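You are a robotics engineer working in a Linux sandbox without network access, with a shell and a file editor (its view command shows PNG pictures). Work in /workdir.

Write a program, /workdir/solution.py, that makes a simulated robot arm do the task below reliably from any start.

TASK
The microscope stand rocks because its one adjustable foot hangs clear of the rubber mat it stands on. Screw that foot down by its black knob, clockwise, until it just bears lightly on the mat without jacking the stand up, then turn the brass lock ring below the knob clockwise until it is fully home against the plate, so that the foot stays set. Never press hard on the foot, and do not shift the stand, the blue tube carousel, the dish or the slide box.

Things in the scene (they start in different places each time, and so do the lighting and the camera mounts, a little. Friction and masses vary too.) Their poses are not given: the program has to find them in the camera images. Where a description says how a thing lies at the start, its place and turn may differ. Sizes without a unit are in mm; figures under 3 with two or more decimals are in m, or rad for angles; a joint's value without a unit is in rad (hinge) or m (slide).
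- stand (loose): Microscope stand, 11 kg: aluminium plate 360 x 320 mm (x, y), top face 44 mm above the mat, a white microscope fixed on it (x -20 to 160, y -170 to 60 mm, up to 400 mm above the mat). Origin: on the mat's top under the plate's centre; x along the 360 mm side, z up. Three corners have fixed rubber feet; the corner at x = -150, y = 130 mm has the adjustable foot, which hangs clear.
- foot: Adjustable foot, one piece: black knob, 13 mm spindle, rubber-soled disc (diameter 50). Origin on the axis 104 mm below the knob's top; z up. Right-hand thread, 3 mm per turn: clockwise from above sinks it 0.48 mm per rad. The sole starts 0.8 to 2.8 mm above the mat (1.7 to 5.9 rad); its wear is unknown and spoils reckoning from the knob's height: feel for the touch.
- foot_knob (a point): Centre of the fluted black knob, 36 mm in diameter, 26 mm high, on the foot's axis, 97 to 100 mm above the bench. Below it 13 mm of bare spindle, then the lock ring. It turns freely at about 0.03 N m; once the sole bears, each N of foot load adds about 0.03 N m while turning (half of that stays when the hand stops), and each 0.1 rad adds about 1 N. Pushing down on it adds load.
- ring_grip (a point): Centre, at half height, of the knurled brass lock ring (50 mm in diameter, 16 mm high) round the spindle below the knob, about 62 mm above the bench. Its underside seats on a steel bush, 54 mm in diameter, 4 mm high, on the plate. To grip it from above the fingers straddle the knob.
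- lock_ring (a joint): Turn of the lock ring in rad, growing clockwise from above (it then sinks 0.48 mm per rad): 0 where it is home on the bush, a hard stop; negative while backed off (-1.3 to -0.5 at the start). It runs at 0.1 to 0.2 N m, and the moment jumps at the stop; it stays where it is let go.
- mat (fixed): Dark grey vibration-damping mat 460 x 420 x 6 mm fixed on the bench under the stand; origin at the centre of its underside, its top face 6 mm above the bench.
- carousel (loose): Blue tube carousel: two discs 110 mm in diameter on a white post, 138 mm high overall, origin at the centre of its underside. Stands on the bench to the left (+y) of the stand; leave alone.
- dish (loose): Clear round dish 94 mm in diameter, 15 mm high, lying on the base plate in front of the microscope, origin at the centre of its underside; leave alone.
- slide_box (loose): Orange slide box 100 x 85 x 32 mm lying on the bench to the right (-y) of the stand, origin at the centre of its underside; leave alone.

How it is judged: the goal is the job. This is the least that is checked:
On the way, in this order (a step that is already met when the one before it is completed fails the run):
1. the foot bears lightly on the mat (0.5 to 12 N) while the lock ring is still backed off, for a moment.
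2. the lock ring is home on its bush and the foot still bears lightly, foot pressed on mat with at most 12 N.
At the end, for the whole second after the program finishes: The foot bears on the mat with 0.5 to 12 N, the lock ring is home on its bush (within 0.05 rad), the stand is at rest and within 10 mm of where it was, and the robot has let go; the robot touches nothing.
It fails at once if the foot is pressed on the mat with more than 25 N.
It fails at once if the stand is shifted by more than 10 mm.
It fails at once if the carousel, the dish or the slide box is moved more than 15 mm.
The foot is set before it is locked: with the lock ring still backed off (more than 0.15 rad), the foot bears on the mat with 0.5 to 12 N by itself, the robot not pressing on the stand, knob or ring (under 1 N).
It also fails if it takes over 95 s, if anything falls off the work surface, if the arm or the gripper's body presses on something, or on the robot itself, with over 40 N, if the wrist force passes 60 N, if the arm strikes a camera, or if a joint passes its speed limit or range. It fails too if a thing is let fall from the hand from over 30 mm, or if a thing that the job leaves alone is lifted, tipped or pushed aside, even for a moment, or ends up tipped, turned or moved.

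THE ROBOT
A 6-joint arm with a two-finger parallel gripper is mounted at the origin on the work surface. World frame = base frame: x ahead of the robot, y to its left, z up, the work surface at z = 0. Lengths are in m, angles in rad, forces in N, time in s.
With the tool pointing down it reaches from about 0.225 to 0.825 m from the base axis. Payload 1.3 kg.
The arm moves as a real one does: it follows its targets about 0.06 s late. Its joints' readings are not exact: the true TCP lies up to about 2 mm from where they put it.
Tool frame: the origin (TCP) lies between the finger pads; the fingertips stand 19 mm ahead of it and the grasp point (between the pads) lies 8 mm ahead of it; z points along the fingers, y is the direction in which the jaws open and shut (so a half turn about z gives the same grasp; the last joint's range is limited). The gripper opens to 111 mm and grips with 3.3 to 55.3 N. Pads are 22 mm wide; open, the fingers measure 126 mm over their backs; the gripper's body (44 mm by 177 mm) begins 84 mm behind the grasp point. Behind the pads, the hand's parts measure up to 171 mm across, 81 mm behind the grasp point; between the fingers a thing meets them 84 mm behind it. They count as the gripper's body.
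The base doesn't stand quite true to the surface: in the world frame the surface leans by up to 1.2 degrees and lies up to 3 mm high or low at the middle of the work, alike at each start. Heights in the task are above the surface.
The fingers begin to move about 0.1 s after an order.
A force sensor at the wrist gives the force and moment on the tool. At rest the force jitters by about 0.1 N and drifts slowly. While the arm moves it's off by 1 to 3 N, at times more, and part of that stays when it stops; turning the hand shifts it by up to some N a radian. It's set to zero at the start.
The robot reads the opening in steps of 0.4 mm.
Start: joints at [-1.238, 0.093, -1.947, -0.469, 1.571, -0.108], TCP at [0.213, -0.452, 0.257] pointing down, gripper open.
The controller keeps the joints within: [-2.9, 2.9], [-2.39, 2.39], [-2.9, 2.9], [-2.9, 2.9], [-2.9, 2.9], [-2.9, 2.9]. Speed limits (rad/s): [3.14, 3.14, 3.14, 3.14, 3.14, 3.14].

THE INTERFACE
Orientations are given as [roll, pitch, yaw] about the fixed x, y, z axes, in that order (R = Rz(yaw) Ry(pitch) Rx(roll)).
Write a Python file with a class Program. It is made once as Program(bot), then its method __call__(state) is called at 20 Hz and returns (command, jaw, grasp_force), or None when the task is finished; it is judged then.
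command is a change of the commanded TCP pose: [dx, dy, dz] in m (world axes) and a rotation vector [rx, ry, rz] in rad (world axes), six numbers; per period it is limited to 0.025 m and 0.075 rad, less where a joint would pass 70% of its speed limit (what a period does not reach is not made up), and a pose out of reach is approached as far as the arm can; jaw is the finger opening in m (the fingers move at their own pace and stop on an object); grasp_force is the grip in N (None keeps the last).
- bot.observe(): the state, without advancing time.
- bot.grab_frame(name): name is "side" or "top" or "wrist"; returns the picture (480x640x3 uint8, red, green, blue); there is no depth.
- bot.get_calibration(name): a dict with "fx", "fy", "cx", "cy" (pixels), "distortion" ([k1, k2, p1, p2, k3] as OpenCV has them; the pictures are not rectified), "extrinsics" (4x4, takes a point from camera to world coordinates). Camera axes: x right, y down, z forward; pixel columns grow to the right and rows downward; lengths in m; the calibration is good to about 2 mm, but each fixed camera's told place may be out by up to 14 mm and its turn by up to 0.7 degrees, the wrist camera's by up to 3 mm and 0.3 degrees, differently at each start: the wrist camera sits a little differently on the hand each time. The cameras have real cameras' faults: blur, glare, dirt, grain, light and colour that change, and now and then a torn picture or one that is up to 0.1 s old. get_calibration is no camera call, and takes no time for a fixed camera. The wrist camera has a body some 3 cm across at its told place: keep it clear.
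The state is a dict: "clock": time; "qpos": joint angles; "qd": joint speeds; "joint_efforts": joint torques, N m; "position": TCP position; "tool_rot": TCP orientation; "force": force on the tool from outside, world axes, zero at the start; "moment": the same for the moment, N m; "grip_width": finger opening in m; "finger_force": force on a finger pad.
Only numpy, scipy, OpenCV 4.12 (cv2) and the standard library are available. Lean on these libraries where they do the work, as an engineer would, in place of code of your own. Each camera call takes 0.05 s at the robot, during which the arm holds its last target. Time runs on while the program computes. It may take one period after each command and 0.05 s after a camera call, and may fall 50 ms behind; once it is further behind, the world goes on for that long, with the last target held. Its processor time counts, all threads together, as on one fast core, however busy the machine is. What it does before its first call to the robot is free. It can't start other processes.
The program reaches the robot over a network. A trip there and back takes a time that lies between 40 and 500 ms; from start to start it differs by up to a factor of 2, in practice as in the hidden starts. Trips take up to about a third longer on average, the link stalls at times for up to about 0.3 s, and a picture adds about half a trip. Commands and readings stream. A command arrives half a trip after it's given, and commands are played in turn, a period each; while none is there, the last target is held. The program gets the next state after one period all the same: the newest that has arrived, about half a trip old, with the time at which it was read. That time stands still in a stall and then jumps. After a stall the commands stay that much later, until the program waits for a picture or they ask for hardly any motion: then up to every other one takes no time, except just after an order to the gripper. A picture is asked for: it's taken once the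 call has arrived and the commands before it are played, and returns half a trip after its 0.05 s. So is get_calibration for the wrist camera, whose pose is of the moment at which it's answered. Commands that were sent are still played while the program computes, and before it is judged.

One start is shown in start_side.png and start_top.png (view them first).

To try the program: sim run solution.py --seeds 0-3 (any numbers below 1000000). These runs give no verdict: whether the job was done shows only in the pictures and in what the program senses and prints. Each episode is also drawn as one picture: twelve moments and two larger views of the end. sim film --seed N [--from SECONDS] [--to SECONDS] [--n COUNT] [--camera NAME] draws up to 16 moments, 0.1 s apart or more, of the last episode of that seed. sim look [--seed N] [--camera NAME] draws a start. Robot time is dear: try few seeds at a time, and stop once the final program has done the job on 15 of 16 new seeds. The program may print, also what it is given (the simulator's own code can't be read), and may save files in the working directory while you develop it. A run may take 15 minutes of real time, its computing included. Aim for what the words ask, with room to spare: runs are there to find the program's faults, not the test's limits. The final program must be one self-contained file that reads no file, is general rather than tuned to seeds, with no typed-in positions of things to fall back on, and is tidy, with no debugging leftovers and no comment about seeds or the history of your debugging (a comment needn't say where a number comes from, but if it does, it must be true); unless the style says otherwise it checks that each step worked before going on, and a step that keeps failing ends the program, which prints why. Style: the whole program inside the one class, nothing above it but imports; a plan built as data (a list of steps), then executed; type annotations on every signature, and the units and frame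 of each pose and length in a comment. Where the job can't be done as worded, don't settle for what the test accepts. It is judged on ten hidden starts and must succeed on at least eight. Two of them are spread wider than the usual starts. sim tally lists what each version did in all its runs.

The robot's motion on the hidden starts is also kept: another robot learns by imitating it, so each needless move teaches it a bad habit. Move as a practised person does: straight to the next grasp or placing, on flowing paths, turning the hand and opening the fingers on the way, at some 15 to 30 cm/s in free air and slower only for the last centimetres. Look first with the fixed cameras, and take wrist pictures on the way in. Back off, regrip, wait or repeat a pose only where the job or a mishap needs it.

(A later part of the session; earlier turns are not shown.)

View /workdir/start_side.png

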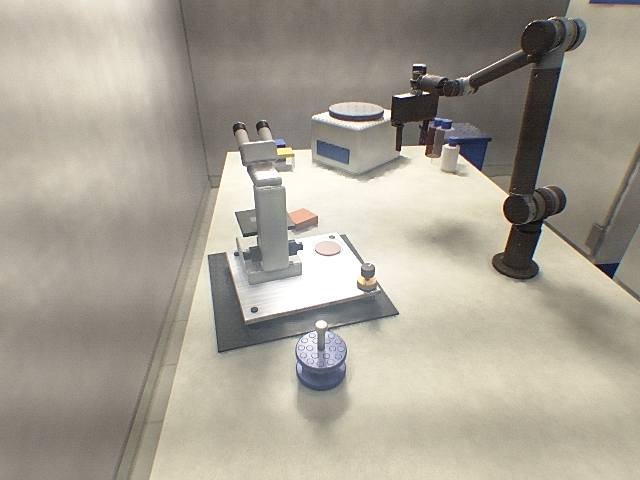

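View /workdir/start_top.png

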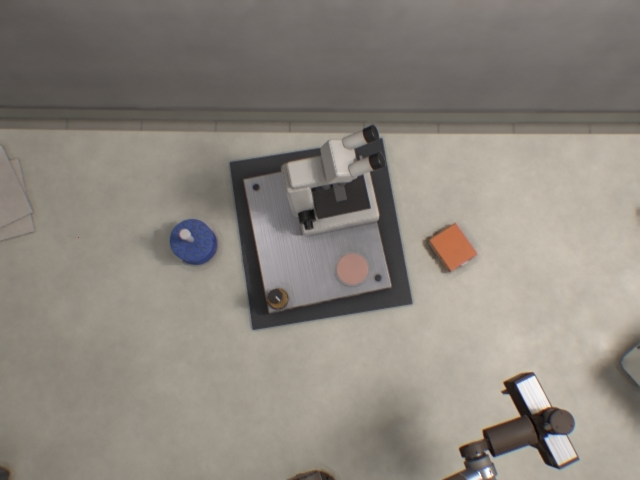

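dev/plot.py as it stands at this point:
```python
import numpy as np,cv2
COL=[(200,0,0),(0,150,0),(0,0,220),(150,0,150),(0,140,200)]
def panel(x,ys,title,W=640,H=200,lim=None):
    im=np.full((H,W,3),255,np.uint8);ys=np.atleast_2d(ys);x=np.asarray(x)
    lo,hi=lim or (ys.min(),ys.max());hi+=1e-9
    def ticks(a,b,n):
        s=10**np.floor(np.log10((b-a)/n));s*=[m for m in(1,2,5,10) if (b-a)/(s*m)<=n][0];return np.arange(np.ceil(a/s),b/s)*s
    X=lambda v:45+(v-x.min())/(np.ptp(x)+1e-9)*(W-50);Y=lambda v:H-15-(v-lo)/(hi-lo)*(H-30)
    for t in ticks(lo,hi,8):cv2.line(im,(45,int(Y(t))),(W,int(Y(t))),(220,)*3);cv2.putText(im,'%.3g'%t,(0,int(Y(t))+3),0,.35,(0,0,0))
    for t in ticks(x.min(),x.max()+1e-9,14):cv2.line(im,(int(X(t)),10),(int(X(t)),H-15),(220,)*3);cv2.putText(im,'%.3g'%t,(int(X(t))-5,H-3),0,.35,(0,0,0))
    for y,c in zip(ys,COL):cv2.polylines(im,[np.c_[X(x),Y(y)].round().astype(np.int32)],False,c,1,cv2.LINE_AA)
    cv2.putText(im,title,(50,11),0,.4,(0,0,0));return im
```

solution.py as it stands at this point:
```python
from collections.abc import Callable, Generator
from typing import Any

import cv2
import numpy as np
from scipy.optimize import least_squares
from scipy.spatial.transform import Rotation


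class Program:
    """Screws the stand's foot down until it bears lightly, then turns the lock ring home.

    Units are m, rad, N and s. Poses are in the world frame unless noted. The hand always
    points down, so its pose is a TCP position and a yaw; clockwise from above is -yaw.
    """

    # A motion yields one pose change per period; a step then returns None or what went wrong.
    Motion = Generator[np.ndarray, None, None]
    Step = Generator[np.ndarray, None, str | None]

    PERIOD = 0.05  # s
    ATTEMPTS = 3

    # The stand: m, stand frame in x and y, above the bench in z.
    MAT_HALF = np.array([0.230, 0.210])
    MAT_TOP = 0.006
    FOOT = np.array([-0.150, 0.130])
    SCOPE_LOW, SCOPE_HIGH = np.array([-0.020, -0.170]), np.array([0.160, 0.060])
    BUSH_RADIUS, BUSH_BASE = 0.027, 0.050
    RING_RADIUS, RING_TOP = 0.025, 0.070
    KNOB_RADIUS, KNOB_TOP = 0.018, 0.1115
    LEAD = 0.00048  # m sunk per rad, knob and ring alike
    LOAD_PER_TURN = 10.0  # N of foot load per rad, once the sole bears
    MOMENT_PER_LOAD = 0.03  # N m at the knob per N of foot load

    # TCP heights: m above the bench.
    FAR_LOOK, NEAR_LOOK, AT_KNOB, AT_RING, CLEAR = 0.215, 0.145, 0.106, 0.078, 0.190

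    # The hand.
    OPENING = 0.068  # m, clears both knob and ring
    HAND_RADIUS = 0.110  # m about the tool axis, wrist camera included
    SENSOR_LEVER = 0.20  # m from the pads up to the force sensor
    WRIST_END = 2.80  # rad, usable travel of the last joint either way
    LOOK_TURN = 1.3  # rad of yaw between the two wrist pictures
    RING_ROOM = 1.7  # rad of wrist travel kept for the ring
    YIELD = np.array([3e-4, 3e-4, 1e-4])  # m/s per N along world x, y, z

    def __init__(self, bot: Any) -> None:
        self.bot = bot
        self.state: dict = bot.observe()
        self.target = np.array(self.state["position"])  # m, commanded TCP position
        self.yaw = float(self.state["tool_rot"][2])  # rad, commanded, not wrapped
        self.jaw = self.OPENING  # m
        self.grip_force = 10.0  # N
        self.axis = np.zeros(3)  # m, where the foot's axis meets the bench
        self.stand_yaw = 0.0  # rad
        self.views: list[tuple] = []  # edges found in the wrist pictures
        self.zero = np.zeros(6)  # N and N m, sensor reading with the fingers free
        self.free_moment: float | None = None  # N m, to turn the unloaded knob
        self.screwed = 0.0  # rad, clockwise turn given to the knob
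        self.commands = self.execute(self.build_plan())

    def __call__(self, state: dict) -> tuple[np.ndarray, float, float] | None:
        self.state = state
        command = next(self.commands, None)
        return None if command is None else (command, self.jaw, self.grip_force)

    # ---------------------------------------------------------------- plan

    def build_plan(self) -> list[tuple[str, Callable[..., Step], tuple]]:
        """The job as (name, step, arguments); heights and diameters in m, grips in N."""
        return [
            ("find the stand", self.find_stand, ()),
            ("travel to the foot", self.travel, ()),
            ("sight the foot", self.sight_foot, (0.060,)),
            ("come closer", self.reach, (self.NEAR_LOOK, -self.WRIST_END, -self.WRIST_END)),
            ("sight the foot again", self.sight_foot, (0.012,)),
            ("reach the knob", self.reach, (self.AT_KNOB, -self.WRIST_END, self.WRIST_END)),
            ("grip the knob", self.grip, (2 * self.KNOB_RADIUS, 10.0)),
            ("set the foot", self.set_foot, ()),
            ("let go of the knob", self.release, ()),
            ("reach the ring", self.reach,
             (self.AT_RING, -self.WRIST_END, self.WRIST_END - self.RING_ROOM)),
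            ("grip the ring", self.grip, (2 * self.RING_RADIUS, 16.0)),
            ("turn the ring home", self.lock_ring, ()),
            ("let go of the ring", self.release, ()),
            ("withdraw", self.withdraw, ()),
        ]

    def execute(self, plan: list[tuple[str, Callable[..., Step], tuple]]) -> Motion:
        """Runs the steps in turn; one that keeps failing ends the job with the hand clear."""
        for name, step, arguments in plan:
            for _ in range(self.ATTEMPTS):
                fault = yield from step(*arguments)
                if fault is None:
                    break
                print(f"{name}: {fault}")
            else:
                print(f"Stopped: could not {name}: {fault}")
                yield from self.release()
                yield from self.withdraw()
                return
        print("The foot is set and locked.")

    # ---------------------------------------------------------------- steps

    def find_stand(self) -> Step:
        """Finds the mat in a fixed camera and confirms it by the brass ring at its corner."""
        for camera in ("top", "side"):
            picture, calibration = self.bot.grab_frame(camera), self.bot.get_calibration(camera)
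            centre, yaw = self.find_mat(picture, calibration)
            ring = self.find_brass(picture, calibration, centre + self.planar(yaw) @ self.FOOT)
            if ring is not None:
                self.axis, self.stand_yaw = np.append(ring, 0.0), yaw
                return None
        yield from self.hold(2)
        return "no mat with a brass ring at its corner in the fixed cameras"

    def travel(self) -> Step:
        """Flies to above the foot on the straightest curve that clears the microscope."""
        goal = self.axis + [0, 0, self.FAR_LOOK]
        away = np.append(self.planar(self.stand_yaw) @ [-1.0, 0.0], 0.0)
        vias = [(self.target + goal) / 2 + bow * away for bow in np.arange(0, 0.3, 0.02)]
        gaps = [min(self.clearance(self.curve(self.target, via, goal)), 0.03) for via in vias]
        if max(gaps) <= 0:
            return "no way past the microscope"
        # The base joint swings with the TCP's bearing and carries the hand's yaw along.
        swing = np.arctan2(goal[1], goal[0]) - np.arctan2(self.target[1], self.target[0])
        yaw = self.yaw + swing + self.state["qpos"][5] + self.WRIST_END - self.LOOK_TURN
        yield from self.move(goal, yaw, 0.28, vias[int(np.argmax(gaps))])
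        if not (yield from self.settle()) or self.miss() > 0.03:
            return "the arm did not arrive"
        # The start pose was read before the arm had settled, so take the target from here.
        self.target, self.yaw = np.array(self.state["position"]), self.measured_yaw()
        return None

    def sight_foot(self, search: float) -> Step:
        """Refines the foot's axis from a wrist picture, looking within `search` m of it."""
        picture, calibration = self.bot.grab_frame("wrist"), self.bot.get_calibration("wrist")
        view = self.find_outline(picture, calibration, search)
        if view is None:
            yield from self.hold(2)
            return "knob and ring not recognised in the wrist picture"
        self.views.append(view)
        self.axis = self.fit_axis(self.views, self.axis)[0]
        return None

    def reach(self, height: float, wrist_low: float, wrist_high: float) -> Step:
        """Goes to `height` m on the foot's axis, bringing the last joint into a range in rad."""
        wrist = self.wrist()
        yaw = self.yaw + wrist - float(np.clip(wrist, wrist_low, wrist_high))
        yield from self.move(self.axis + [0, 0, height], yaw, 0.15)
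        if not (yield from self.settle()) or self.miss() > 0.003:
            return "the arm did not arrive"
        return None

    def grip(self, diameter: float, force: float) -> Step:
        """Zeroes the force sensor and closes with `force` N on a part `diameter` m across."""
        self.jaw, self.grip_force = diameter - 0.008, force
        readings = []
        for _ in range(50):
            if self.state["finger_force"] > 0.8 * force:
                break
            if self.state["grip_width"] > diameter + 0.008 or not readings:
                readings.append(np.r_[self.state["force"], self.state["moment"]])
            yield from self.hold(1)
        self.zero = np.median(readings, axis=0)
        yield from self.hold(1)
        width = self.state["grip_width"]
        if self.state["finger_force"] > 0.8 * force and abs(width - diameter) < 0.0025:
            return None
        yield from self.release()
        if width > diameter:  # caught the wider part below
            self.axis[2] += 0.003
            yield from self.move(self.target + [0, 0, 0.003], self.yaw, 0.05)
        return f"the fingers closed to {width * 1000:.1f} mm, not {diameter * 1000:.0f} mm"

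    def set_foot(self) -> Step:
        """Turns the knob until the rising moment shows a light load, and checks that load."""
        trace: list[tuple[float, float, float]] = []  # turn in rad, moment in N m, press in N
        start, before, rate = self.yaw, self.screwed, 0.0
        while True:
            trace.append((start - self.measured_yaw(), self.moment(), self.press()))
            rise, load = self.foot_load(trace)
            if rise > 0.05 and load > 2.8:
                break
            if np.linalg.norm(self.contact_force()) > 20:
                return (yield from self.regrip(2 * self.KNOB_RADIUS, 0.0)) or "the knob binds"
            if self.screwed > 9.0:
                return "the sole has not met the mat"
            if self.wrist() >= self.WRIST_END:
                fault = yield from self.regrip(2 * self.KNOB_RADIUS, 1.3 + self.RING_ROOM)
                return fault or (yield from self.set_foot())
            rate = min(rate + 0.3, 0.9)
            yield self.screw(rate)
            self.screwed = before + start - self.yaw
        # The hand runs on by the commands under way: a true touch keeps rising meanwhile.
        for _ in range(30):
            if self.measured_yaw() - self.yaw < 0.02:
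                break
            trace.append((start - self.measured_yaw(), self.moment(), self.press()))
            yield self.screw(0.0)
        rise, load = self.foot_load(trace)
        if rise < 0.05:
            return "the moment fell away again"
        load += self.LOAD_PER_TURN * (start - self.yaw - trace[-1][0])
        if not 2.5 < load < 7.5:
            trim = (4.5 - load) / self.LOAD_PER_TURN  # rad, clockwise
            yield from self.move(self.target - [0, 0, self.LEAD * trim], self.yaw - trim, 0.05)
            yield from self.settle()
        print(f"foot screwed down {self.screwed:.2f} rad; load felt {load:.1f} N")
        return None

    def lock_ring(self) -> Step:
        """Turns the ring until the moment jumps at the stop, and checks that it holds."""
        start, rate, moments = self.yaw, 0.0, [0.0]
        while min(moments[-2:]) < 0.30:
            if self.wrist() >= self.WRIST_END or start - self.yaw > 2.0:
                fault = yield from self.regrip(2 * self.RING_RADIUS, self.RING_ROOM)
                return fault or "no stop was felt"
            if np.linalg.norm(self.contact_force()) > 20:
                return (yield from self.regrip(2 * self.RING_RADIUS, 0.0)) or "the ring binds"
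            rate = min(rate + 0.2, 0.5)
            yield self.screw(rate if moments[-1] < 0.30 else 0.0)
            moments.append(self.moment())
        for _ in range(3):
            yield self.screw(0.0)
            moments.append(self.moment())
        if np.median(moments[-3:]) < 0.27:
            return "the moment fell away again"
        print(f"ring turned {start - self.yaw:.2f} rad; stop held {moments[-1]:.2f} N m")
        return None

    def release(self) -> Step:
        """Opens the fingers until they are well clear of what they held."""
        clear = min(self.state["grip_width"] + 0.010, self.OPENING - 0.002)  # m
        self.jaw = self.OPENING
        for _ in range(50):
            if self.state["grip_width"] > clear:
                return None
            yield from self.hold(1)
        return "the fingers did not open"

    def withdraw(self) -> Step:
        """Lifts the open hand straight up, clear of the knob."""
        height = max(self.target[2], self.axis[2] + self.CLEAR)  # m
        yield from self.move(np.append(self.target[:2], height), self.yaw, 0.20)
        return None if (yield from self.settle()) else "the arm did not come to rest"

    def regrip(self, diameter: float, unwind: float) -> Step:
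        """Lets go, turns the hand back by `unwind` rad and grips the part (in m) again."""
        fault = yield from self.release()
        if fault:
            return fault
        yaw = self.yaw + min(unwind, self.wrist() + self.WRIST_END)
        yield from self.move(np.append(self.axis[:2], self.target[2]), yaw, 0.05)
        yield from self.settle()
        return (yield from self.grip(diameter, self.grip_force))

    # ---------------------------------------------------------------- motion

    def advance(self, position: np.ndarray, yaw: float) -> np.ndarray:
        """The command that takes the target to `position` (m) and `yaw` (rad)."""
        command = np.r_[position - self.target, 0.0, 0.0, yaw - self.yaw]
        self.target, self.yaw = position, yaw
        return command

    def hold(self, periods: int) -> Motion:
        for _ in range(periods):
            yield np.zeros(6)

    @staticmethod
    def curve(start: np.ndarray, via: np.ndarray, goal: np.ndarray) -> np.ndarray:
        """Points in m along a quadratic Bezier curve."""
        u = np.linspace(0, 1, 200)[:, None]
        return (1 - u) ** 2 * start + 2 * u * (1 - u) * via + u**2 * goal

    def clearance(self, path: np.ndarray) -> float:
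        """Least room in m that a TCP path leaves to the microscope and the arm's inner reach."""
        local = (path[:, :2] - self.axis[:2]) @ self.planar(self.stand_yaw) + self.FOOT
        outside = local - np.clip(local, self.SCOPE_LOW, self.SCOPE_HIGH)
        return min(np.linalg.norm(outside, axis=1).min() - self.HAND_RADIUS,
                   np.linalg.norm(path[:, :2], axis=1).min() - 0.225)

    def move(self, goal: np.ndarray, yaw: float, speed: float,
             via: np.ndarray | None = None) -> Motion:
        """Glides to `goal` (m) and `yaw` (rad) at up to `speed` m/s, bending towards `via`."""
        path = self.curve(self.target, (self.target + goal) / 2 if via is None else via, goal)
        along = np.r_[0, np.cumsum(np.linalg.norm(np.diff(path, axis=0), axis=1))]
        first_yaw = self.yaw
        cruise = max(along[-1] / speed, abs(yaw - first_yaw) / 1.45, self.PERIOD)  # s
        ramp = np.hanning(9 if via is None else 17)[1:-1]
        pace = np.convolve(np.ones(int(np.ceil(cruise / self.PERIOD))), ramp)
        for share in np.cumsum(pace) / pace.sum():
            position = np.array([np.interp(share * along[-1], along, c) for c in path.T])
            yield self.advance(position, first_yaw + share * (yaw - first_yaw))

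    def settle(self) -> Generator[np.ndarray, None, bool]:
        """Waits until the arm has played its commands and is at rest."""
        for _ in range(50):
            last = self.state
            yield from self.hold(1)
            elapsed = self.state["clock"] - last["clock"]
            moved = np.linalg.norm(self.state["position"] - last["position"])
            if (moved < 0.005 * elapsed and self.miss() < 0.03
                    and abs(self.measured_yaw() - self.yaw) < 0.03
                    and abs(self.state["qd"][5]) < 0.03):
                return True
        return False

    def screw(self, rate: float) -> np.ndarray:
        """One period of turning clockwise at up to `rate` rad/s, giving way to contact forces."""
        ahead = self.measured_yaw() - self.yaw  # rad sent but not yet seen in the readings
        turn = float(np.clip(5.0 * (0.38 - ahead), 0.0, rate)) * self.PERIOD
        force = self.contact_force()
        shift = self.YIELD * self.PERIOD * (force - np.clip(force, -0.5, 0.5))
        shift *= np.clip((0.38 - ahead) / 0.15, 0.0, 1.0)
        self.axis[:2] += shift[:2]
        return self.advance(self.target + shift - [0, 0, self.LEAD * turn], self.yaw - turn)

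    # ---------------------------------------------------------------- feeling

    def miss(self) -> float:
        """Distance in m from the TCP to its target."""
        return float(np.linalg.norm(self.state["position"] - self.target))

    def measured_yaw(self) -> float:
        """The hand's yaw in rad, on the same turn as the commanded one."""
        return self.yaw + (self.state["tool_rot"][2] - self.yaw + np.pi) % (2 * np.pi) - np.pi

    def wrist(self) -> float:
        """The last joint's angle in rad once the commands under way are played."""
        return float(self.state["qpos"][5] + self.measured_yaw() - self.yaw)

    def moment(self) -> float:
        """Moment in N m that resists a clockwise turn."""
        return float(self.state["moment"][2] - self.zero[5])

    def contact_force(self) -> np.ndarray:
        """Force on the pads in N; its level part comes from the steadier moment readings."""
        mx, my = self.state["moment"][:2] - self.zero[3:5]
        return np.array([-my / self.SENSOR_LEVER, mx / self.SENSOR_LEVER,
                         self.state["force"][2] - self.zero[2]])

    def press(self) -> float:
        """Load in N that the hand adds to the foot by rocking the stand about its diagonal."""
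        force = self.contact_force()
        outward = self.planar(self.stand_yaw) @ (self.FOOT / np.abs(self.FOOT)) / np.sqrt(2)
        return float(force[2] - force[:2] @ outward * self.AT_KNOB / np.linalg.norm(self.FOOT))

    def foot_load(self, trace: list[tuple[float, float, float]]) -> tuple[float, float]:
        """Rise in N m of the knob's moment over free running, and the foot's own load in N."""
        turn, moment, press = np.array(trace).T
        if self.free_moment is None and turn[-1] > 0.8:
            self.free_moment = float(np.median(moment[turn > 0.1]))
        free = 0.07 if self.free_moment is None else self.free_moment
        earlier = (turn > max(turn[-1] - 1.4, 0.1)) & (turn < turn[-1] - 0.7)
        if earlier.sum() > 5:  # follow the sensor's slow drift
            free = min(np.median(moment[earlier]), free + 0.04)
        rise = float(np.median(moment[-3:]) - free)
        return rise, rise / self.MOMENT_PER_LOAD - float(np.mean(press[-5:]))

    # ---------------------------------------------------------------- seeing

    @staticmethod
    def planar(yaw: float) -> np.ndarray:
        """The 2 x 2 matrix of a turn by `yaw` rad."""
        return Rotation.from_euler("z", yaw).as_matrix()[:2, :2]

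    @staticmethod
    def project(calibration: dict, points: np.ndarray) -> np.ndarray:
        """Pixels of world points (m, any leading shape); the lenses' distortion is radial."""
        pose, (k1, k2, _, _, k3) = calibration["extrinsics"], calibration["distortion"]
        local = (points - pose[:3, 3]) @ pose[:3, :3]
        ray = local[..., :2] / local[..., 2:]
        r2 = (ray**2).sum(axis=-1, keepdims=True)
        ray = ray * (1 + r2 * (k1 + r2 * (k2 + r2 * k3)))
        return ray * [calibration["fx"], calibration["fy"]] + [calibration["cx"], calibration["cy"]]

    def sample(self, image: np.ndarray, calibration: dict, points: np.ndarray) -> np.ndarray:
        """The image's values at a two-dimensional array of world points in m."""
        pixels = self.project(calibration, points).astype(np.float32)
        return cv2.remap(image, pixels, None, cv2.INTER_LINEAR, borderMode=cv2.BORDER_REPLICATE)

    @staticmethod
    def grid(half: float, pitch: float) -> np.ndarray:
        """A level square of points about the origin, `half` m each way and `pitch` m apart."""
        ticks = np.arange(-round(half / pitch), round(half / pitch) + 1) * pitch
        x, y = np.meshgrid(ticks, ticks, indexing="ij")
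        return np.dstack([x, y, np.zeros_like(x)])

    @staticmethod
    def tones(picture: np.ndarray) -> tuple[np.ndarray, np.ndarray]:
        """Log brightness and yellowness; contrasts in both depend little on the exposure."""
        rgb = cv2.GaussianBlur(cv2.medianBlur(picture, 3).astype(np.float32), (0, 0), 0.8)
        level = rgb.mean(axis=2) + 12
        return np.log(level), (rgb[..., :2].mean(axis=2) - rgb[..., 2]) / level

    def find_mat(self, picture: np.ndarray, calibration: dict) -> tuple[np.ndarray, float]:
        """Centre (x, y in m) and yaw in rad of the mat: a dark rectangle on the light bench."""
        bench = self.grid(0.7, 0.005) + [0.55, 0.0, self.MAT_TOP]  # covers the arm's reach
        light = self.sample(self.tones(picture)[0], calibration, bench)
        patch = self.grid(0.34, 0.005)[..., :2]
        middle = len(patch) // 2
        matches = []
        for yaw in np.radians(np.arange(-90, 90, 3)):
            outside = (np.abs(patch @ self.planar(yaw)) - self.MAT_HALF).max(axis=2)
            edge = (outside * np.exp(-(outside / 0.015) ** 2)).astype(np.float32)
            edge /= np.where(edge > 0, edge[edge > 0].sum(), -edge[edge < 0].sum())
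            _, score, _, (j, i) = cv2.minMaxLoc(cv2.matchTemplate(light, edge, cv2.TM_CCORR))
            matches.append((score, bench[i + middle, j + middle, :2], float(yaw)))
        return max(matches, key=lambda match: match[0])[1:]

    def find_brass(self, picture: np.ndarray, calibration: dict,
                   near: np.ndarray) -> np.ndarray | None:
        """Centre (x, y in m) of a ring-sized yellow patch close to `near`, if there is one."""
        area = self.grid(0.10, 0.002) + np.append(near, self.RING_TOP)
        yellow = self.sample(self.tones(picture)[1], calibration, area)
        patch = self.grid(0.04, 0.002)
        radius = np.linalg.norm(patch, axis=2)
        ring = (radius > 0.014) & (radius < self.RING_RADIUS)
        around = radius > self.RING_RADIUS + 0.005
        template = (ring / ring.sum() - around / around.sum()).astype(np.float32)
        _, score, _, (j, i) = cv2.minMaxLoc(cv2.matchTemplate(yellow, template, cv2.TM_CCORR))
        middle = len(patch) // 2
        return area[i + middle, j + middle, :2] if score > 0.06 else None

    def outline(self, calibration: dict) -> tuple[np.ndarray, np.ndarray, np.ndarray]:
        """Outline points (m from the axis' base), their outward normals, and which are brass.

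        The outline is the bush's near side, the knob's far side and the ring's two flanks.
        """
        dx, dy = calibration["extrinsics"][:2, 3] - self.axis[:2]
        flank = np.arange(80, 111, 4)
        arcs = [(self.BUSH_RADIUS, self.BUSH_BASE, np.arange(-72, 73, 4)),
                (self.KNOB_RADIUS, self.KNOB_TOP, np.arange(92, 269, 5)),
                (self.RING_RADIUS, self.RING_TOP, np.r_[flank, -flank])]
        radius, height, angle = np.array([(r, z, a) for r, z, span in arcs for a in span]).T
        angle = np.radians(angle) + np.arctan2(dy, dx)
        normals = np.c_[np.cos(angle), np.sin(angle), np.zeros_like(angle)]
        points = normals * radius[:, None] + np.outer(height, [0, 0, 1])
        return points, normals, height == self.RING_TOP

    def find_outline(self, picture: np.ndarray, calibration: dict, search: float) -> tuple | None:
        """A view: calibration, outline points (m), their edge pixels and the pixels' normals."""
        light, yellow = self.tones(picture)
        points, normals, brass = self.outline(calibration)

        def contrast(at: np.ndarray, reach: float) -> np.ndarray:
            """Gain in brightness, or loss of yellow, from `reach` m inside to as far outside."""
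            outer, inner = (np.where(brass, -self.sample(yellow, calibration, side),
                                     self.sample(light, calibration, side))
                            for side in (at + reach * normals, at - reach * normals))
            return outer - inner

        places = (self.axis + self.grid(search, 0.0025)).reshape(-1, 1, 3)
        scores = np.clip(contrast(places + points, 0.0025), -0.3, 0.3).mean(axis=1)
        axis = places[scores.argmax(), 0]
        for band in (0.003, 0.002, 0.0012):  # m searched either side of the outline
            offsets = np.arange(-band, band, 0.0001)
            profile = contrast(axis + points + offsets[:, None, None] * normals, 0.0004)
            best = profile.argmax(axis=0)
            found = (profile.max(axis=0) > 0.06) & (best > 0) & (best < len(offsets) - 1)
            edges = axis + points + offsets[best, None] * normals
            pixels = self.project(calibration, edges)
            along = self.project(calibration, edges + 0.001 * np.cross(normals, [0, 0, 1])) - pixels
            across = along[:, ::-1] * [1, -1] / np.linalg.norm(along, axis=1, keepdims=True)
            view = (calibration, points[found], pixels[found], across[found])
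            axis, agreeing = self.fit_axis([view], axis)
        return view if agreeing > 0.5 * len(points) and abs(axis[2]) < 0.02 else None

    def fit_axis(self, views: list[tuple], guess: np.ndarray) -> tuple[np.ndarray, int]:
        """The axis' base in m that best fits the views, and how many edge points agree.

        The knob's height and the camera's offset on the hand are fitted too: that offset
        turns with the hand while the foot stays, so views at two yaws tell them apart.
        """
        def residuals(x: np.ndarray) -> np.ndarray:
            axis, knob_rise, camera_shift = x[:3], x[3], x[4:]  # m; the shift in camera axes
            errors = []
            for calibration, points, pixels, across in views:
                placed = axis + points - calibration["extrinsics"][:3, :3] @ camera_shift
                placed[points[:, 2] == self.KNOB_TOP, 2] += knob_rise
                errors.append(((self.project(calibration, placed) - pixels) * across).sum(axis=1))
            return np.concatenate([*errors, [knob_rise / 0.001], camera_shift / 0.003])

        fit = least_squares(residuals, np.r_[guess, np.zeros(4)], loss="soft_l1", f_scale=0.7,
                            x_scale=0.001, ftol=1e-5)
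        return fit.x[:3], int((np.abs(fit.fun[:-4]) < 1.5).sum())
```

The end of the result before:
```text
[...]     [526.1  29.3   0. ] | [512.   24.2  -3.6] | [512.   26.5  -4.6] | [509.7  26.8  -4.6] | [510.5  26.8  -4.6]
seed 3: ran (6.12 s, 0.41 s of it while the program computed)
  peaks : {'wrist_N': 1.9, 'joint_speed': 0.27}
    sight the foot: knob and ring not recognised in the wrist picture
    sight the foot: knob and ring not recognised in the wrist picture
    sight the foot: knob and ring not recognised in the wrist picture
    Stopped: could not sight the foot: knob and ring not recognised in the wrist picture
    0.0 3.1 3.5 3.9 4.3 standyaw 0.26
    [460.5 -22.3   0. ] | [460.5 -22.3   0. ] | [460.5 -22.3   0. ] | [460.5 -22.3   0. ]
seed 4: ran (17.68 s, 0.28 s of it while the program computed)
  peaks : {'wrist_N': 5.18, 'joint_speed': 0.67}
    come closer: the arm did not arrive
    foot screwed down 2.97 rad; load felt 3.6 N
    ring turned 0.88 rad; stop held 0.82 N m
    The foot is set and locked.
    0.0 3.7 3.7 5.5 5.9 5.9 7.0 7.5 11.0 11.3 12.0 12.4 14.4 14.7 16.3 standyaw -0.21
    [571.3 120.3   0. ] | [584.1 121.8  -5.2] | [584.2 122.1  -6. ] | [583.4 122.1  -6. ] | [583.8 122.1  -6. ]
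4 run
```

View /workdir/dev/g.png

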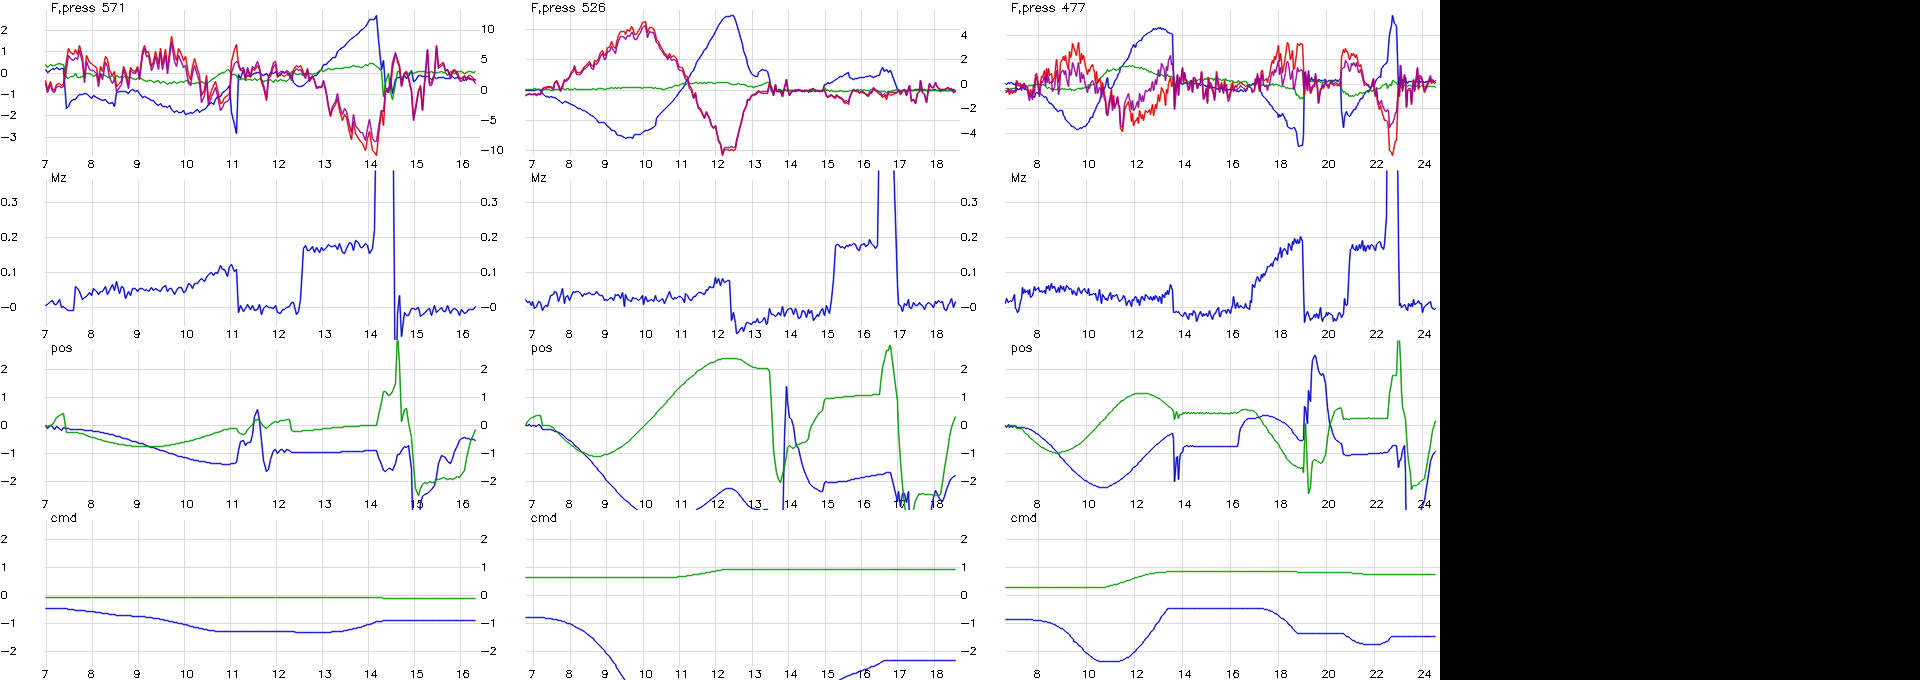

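```bash
cd /workdir; cat > dev/v5.py <<'E'
import pickle,glob,cv2,numpy as np
L,P=pickle.load(open(sorted(glob.glob('dev/b_*.pkl'))[-1],'rb'))
g=lambda im:(255*(im/255)**.6).astype(np.uint8)[...,::-1]
r1=np.hstack([g(p[1])[200:480,100:420] for p in P[3:9]])
L,P,ax=pickle.load(open(glob.glob('dev/r_*_460.pkl')[0],'rb'))
r2=np.hstack([p[1][...,::-1] for p in P[1:4]])
cv2.imwrite('dev/o.png',np.vstack([r1,r2]))
print(L[-1]['qpos'],[ (l['tag'],l['position'].round(3),l['p'].round(3)) for l in L[55:66]])
E
python3 dev/v5.py
```

View /workdir/dev/o.png

```text
[-0.17437522  0.0438159  -2.11232493 -0.58531728  1.57067846 -1.51387563] [('travel to the foot', array([ 0.459, -0.026,  0.225]), array([ 0.46 , -0.022,  0.215])), ('sight the foot', array([ 0.459, -0.026,  0.225]), array([ 0.459, -0.026,  0.225])), ('sight the foot', array([ 0.46 , -0.026,  0.225]), array([ 0.459, -0.026,  0.225])), ('sight the foot', array([ 0.46 , -0.026,  0.225]), array([ 0.459, -0.026,  0.225])), ('sight the foot', array([ 0.46 , -0.026,  0.225]), array([ 0.459, -0.026,  0.225])), ('sight the foot', array([ 0.46 , -0.026,  0.225]), array([ 0.459, -0.026,  0.225])), ('sight the foot', array([ 0.46 , -0.026,  0.225]), array([ 0.459, -0.026,  0.225])), ('sight the foot', array([ 0.46 , -0.026,  0.225]), array([ 0.459, -0.026,  0.225])), ('sight the foot', array([ 0.46 , -0.026,  0.225]), array([ 0.459, -0.026,  0.225])), ('sight the foot', array([ 0.46 , -0.026,  0.225]), array([ 0.459, -0.026,  0.225])), ('sight the foot', array([ 0.46 , -0.026,  0.225]), array([ 0.459, -0.026,  0.225]))]
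```

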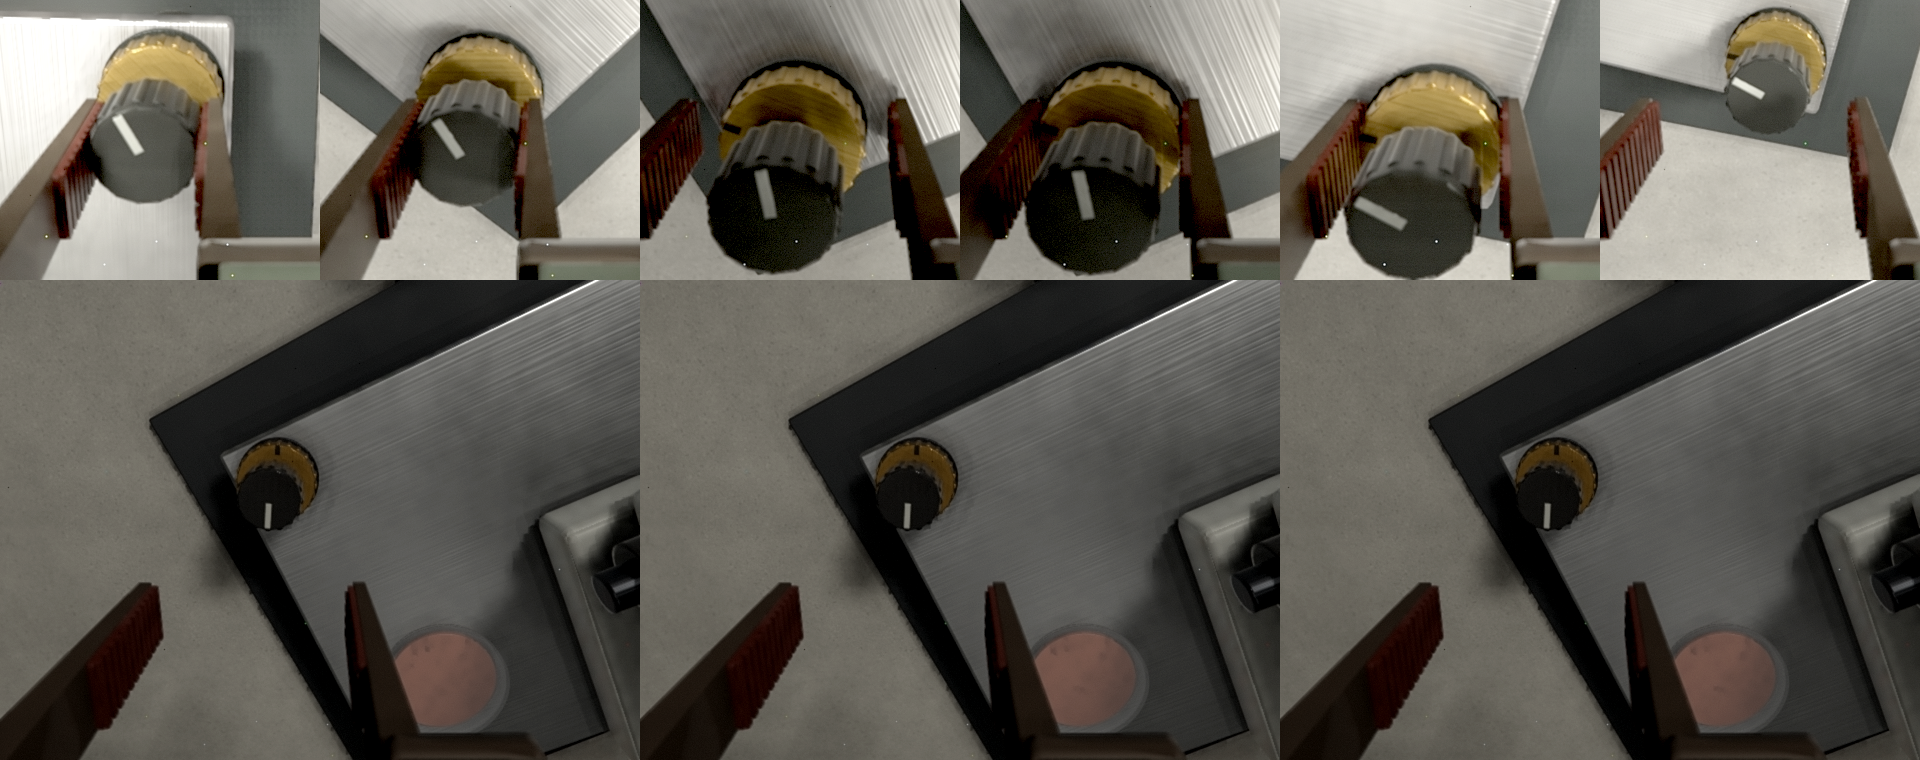

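```bash
cd /workdir; cat > dev/v6.py <<'E'
import pickle,glob,sys;sys.path.insert(0,'dev');sys.path.insert(0,'.')
from plot import *
from solution import Program
np.set_printoptions(precision=2,suppress=True)
cols=[]
for f in sorted(glob.glob('dev/r_*.pkl')):
    L,P,ax=pickle.load(open(f,'rb'))
    s=Program.__new__(Program);s.axis=ax[0][1]
    if f.endswith('460.pkl'):
        o=s.fit_axis
        def fa(v,g): r=o(v,g);print(g*1e3,r[0]*1e3,r[1],len(v[0][1]));return r
        s.fit_axis=fa;s.find_outline(P[1][1],P[1][2],.06);continue
    L=[l for l in L if l['tag']=='set the foot' and l['finger_force']>8];A=lambda k:np.array([l[k] for l in L])
    d=-np.diff(A('my'),prepend=L[0]['my']);d[d<-1]=0;th=np.cumsum(d)
    y=A('my');m=th<5.5;X=np.c_[np.ones(len(y)),np.cos(y),np.sin(y)]
    pos=A('position');z=pos[:,0]+1j*pos[:,1];Z=np.c_[np.ones(len(y)),np.exp(1j*y)]
    for lim in(.8,1.2,1.6,2.5,5.5):
        m=th<lim;c=np.linalg.lstsq(Z[m],z[m])[0];print(f[-7:-4],lim,c*1e3,np.std(Z[m]@c-z[m])*1e3)
    print('vision',ax[4][1]*1e3,'at grip',pos[0]*1e3,A('p')[0]*1e3)
    pn=lambda *a,**k:panel(th,*a,W=640,H=250,**k)
    cols.append(np.vstack([pn(np.c_[A('cf'),A('press')].T,'F'),pn(A('m'),'Mz'),pn([(pos[:,2]-pos[0,2])*1e3+.48*th,(A('p')[:,2]-pos[0,2])*1e3+.48*th],'z+lead'),pn(A('joint_efforts')[:,5],'tau6')]))
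cv2.imwrite('dev/g.png',np.hstack(cols))
E
python3 dev/v6.py
```

View /workdir/dev/g.png

```text
[445.46 -27.25   0.  ] [443.74 -29.5  -17.84] 26 50
[443.74 -29.5  -17.84] [444.33 -28.39 -11.48] 24 36
[444.33 -28.39 -11.48] [444.57 -28.39  -9.43] 28 30
571 0.8 [583.94+122.05j  -0.61  -0.06j] 0.006343413027277821
571 1.2 [583.94+122.06j  -0.62  -0.05j] 0.005965190002163209
571 1.6 [583.95+122.06j  -0.61  -0.05j] 0.005774727733862365
571 2.5 [583.95+122.07j  -0.62  -0.03j] 0.01064889824161177
571 5.5 [583.95+122.08j  -0.63  -0.03j] 0.012619301744295963
vision [584.13 121.84  -5.21] at grip [584.57 121.97 100.1 ] [584.2  122.12 100.02]
526 0.8 [511.1 +26.38j  -1.66 -0.13j] 0.006840808109626336
526 1.2 [511.12+26.38j  -1.64 -0.13j] 0.008137550260285729
526 1.6 [511.16+26.43j  -1.66 -0.06j] 0.0316754368680669
526 2.5 [511.21+26.5j   -1.68 +0.01j] 0.04633812563941326
526 5.5 [511.04+26.56j  -1.72 -0.15j] 0.14612296944034603
vision [512.02  26.5   -4.59] at grip [512.68  25.85 101.6 ] [512.02  26.5  101.4 ]
477 0.8 [468.72+121.59j  -1.04  -0.09j] 0.005228892202179003
477 1.2 [468.73+121.59j  -1.02  -0.08j] 0.006920997834618955
477 1.6 [468.75+121.61j  -1.02  -0.06j] 0.01689709802659016
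477 2.5 [468.75+121.65j  -1.05  -0.02j] 0.027919526652691585
477 5.5 [468.69+121.67j  -1.06  -0.06j] 0.051888137169551644
vision [468.95 121.85  -3.1 ] at grip [469.75 121.46 103.23] [468.95 121.85 102.9 ]
```

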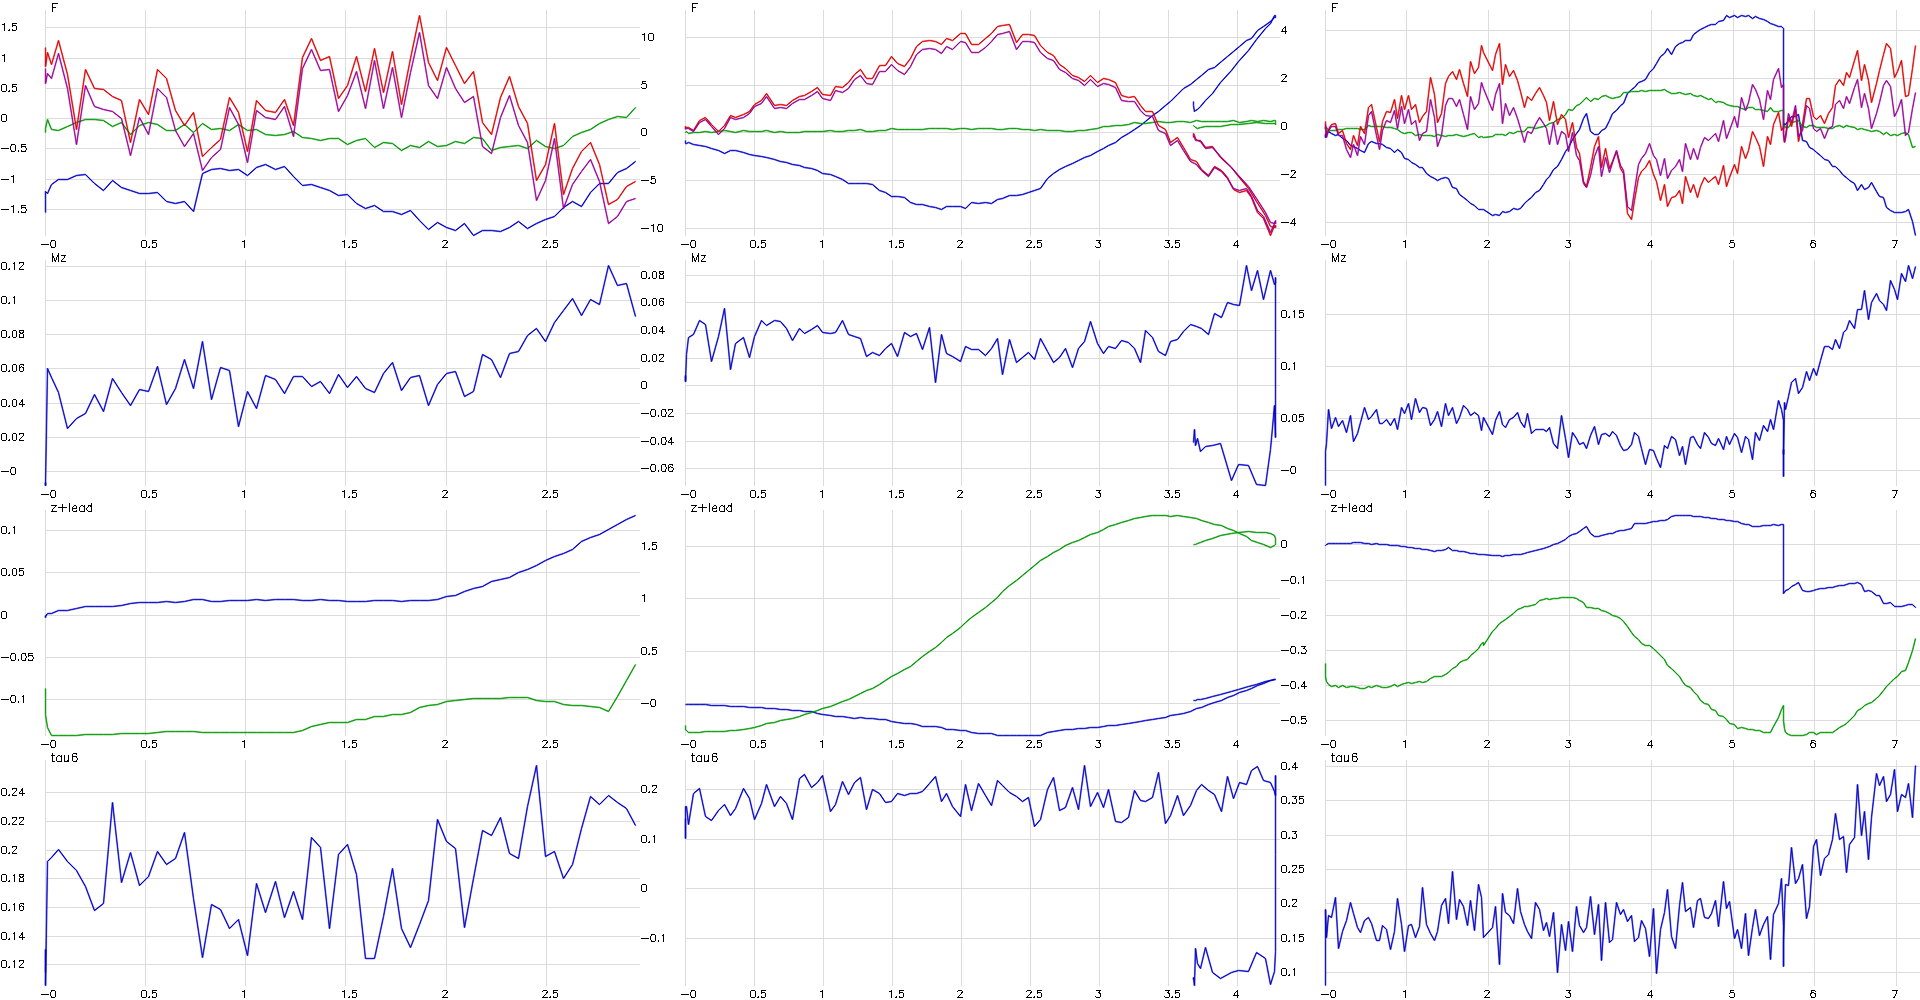

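```bash
cd /workdir; python3 - <<'E'
s=open('solution.py').read()
old=s[s.index("    def screw(self"):s.index("    # ---------------------------------------------------------------- feeling")]
new='''    def screw(self, rate: float) -> np.ndarray:
        """One period of turning clockwise at up to `rate` rad/s, giving way to contact forces."""
        ahead = self.measured_yaw() - self.yaw  # rad sent but not yet seen in the readings
        fresh = float(np.clip((0.36 - abs(ahead)) / 0.15, 0.0, 1.0))  # 0 while the link stalls
        turn = fresh * rate * self.PERIOD
        force = self.contact_force()
        shift = fresh * self.YIELD * self.PERIOD * (force - np.clip(force, -0.5, 0.5))
        shift += np.append(self.orbit(self.yaw - turn), -self.LEAD * turn)
        return self.advance(self.target + shift, self.yaw - turn)

    def orbit(self, yaw: float) -> np.ndarray:
        """The level step in m that keeps the TCP on its circle round the axis at `yaw` rad.

        A part held off centre leads the TCP round a small circle. The circle is fitted to
        the arm's readings, as complex numbers x + iy, and its centre is the true axis.
        """
        self.track.append((np.exp(1j * self.measured_yaw()), complex(*self.state["position"][:2])))
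        heading, place = np.array(self.track).T
        spread = heading - heading.mean()
        weight = np.vdot(spread, spread).real
        offset = np.vdot(spread, place) / (weight + 0.05)
        if weight > 1.0:
            centre = place.mean() - offset * heading.mean()
            self.axis[:2] = centre.real, centre.imag
        step = offset * (np.exp(1j * yaw) - heading[0]) - self.orbited
        step /= max(1.0, abs(step) / 0.0002)
        self.orbited += step
        return np.array([step.real, step.imag])

'''
s=s.replace(old,new)
s=s.replace('''        self.free_moment: float''','''        self.track: list[tuple[complex, complex]] = []  # heading and TCP (m) in this grip
        self.orbited = 0j  # m, x + iy, gone round the axis in this grip
        self.free_moment: float''')
s=s.replace('''        readings = []
''','''        self.track, self.orbited, readings = [], 0j, []
''')
s=s.replace('''        axis = places[scores.argmax(), 0]
''','''        # The ring's top shows as a yellow crescent on the camera's side of the knob.
        near = normals[points[:, 2] == self.BUSH_BASE]
        crescent, plate = (self.sample(yellow, calibration, places + radius * near + [0, 0, z])
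                           for radius, z in ((0.021, self.RING_TOP), (0.032, self.BUSH_BASE)))
        scores += np.clip(crescent - plate, -0.3, 0.3).mean(axis=1)
        axis = places[scores.argmax(), 0]
''')
open('solution.py','w').write(s)
E
python3 dev/v6.py | head -4
cat > dev/exp.txt <<'E'

_Q=Program
class Program(_Q):
    def set_foot(s):
        y0=s.yaw
        def to(th,r=.6):
            sg=np.sign(th-(y0-s.yaw))
            while (th-(y0-s.yaw))*sg>0: yield s.screw(sg*r)
        yield from to(3.6)
        yield from to(1.2)
        yield from to(2.2)
        s.YIELD=s.YIELD*[1,1,0]
        for dz in (-.0005,.001,-.001):
            for _ in range(10): yield s.advance(s.target+[0,0,dz/10],s.yaw)
            yield from to(3.4)
            yield from to(2.4)
        for _ in range(10): yield s.advance(s.target+[0,0,.0005/10],s.yaw)
        yield from to(2.8,.2)
        yield from s.hold(15)
    def build_plan(s):
        p=super().build_plan();return p[:9]+p[-1:]
E
cat solution.py dev/wrap.txt dev/exp.txt > dev/p3.py; mv dev/r_*.pkl dev/old; sim run dev/p3.py --seeds 4
cat > dev/v7.py <<'E'
import pickle,glob,sys;sys.path.insert(0,'dev')
from plot import *
L,P,ax=pickle.load(open(glob.glob('dev/r_*.pkl')[0],'rb'))
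L=[l for l in L if l['tag']=='set the foot'];A=lambda k:np.array([l[k] for l in L]);t=A('clock');th=L[0]['my']-A('my');pos=A('position');z=(pos[:,2]-pos[0,2])*1e3+.48*th
c=[np.vstack([panel(x,y,n,W=900,H=260) for y,n in((np.c_[A('cf'),A('press')].T,'F'),(A('m'),'M'),(z,'z'),(th,'th'))]) for x in (t,th)]
cv2.imwrite('dev/g.png',np.hstack(c))
v=np.gradient(th)/.05;F=A('cf');m=(th>2.4)&(abs(v)>.4);sg=np.sign(v)
X=np.c_[np.ones(len(t)),sg,sg*(th-2),sg*F[:,2],sg*F[:,0]];print('M',np.linalg.lstsq(X[m],A('m')[m])[0])
X=np.c_[np.ones(len(t)),th-2,F[:,2],F[:,0],sg];print('z',np.linalg.lstsq(X[m],z[m])[0])
E
python3 dev/v7.py
```

View /workdir/dev/g.png

```text
[462.96  -7.25   0.  ] [460.5   -8.69  -1.92] 71 75
[460.5   -8.69  -1.92] [460.55  -8.55  -1.71] 72 73
[460.55  -8.55  -1.71] [460.53  -8.56  -1.69] 71 71
571 0.8 [583.94+122.05j  -0.61  -0.06j] 0.006343413027277821
seed 4: ran (37.23 s, 0.28 s of it while the program computed)
  peaks (forces smoothed over 0.04 s; joint_speed as a share of its limit): {'wrist_N': 15.53, 'joint_speed': 0.45}
  printed:
    come closer: the arm did not arrive
    The foot is set and locked.
    0.0 3.7 3.7 5.5 5.9 5.9 7.0 7.5 34.6 34.9 35.9 standyaw -0.21
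    [571.3 120.3   0. ] | [584.1 121.8  -5.2] | [584.2 122.1  -6. ] | [583.8 122.1  -6. ]
seed 4 drawn, picture: /workdir/pics/film_16_4.png
1 run
M [0.00326889 0.0331985  0.09332309 0.0018704  0.00064815]
z [ 0.10283884  0.04305583 -0.0339811  -0.00820992 -0.01349148]
```

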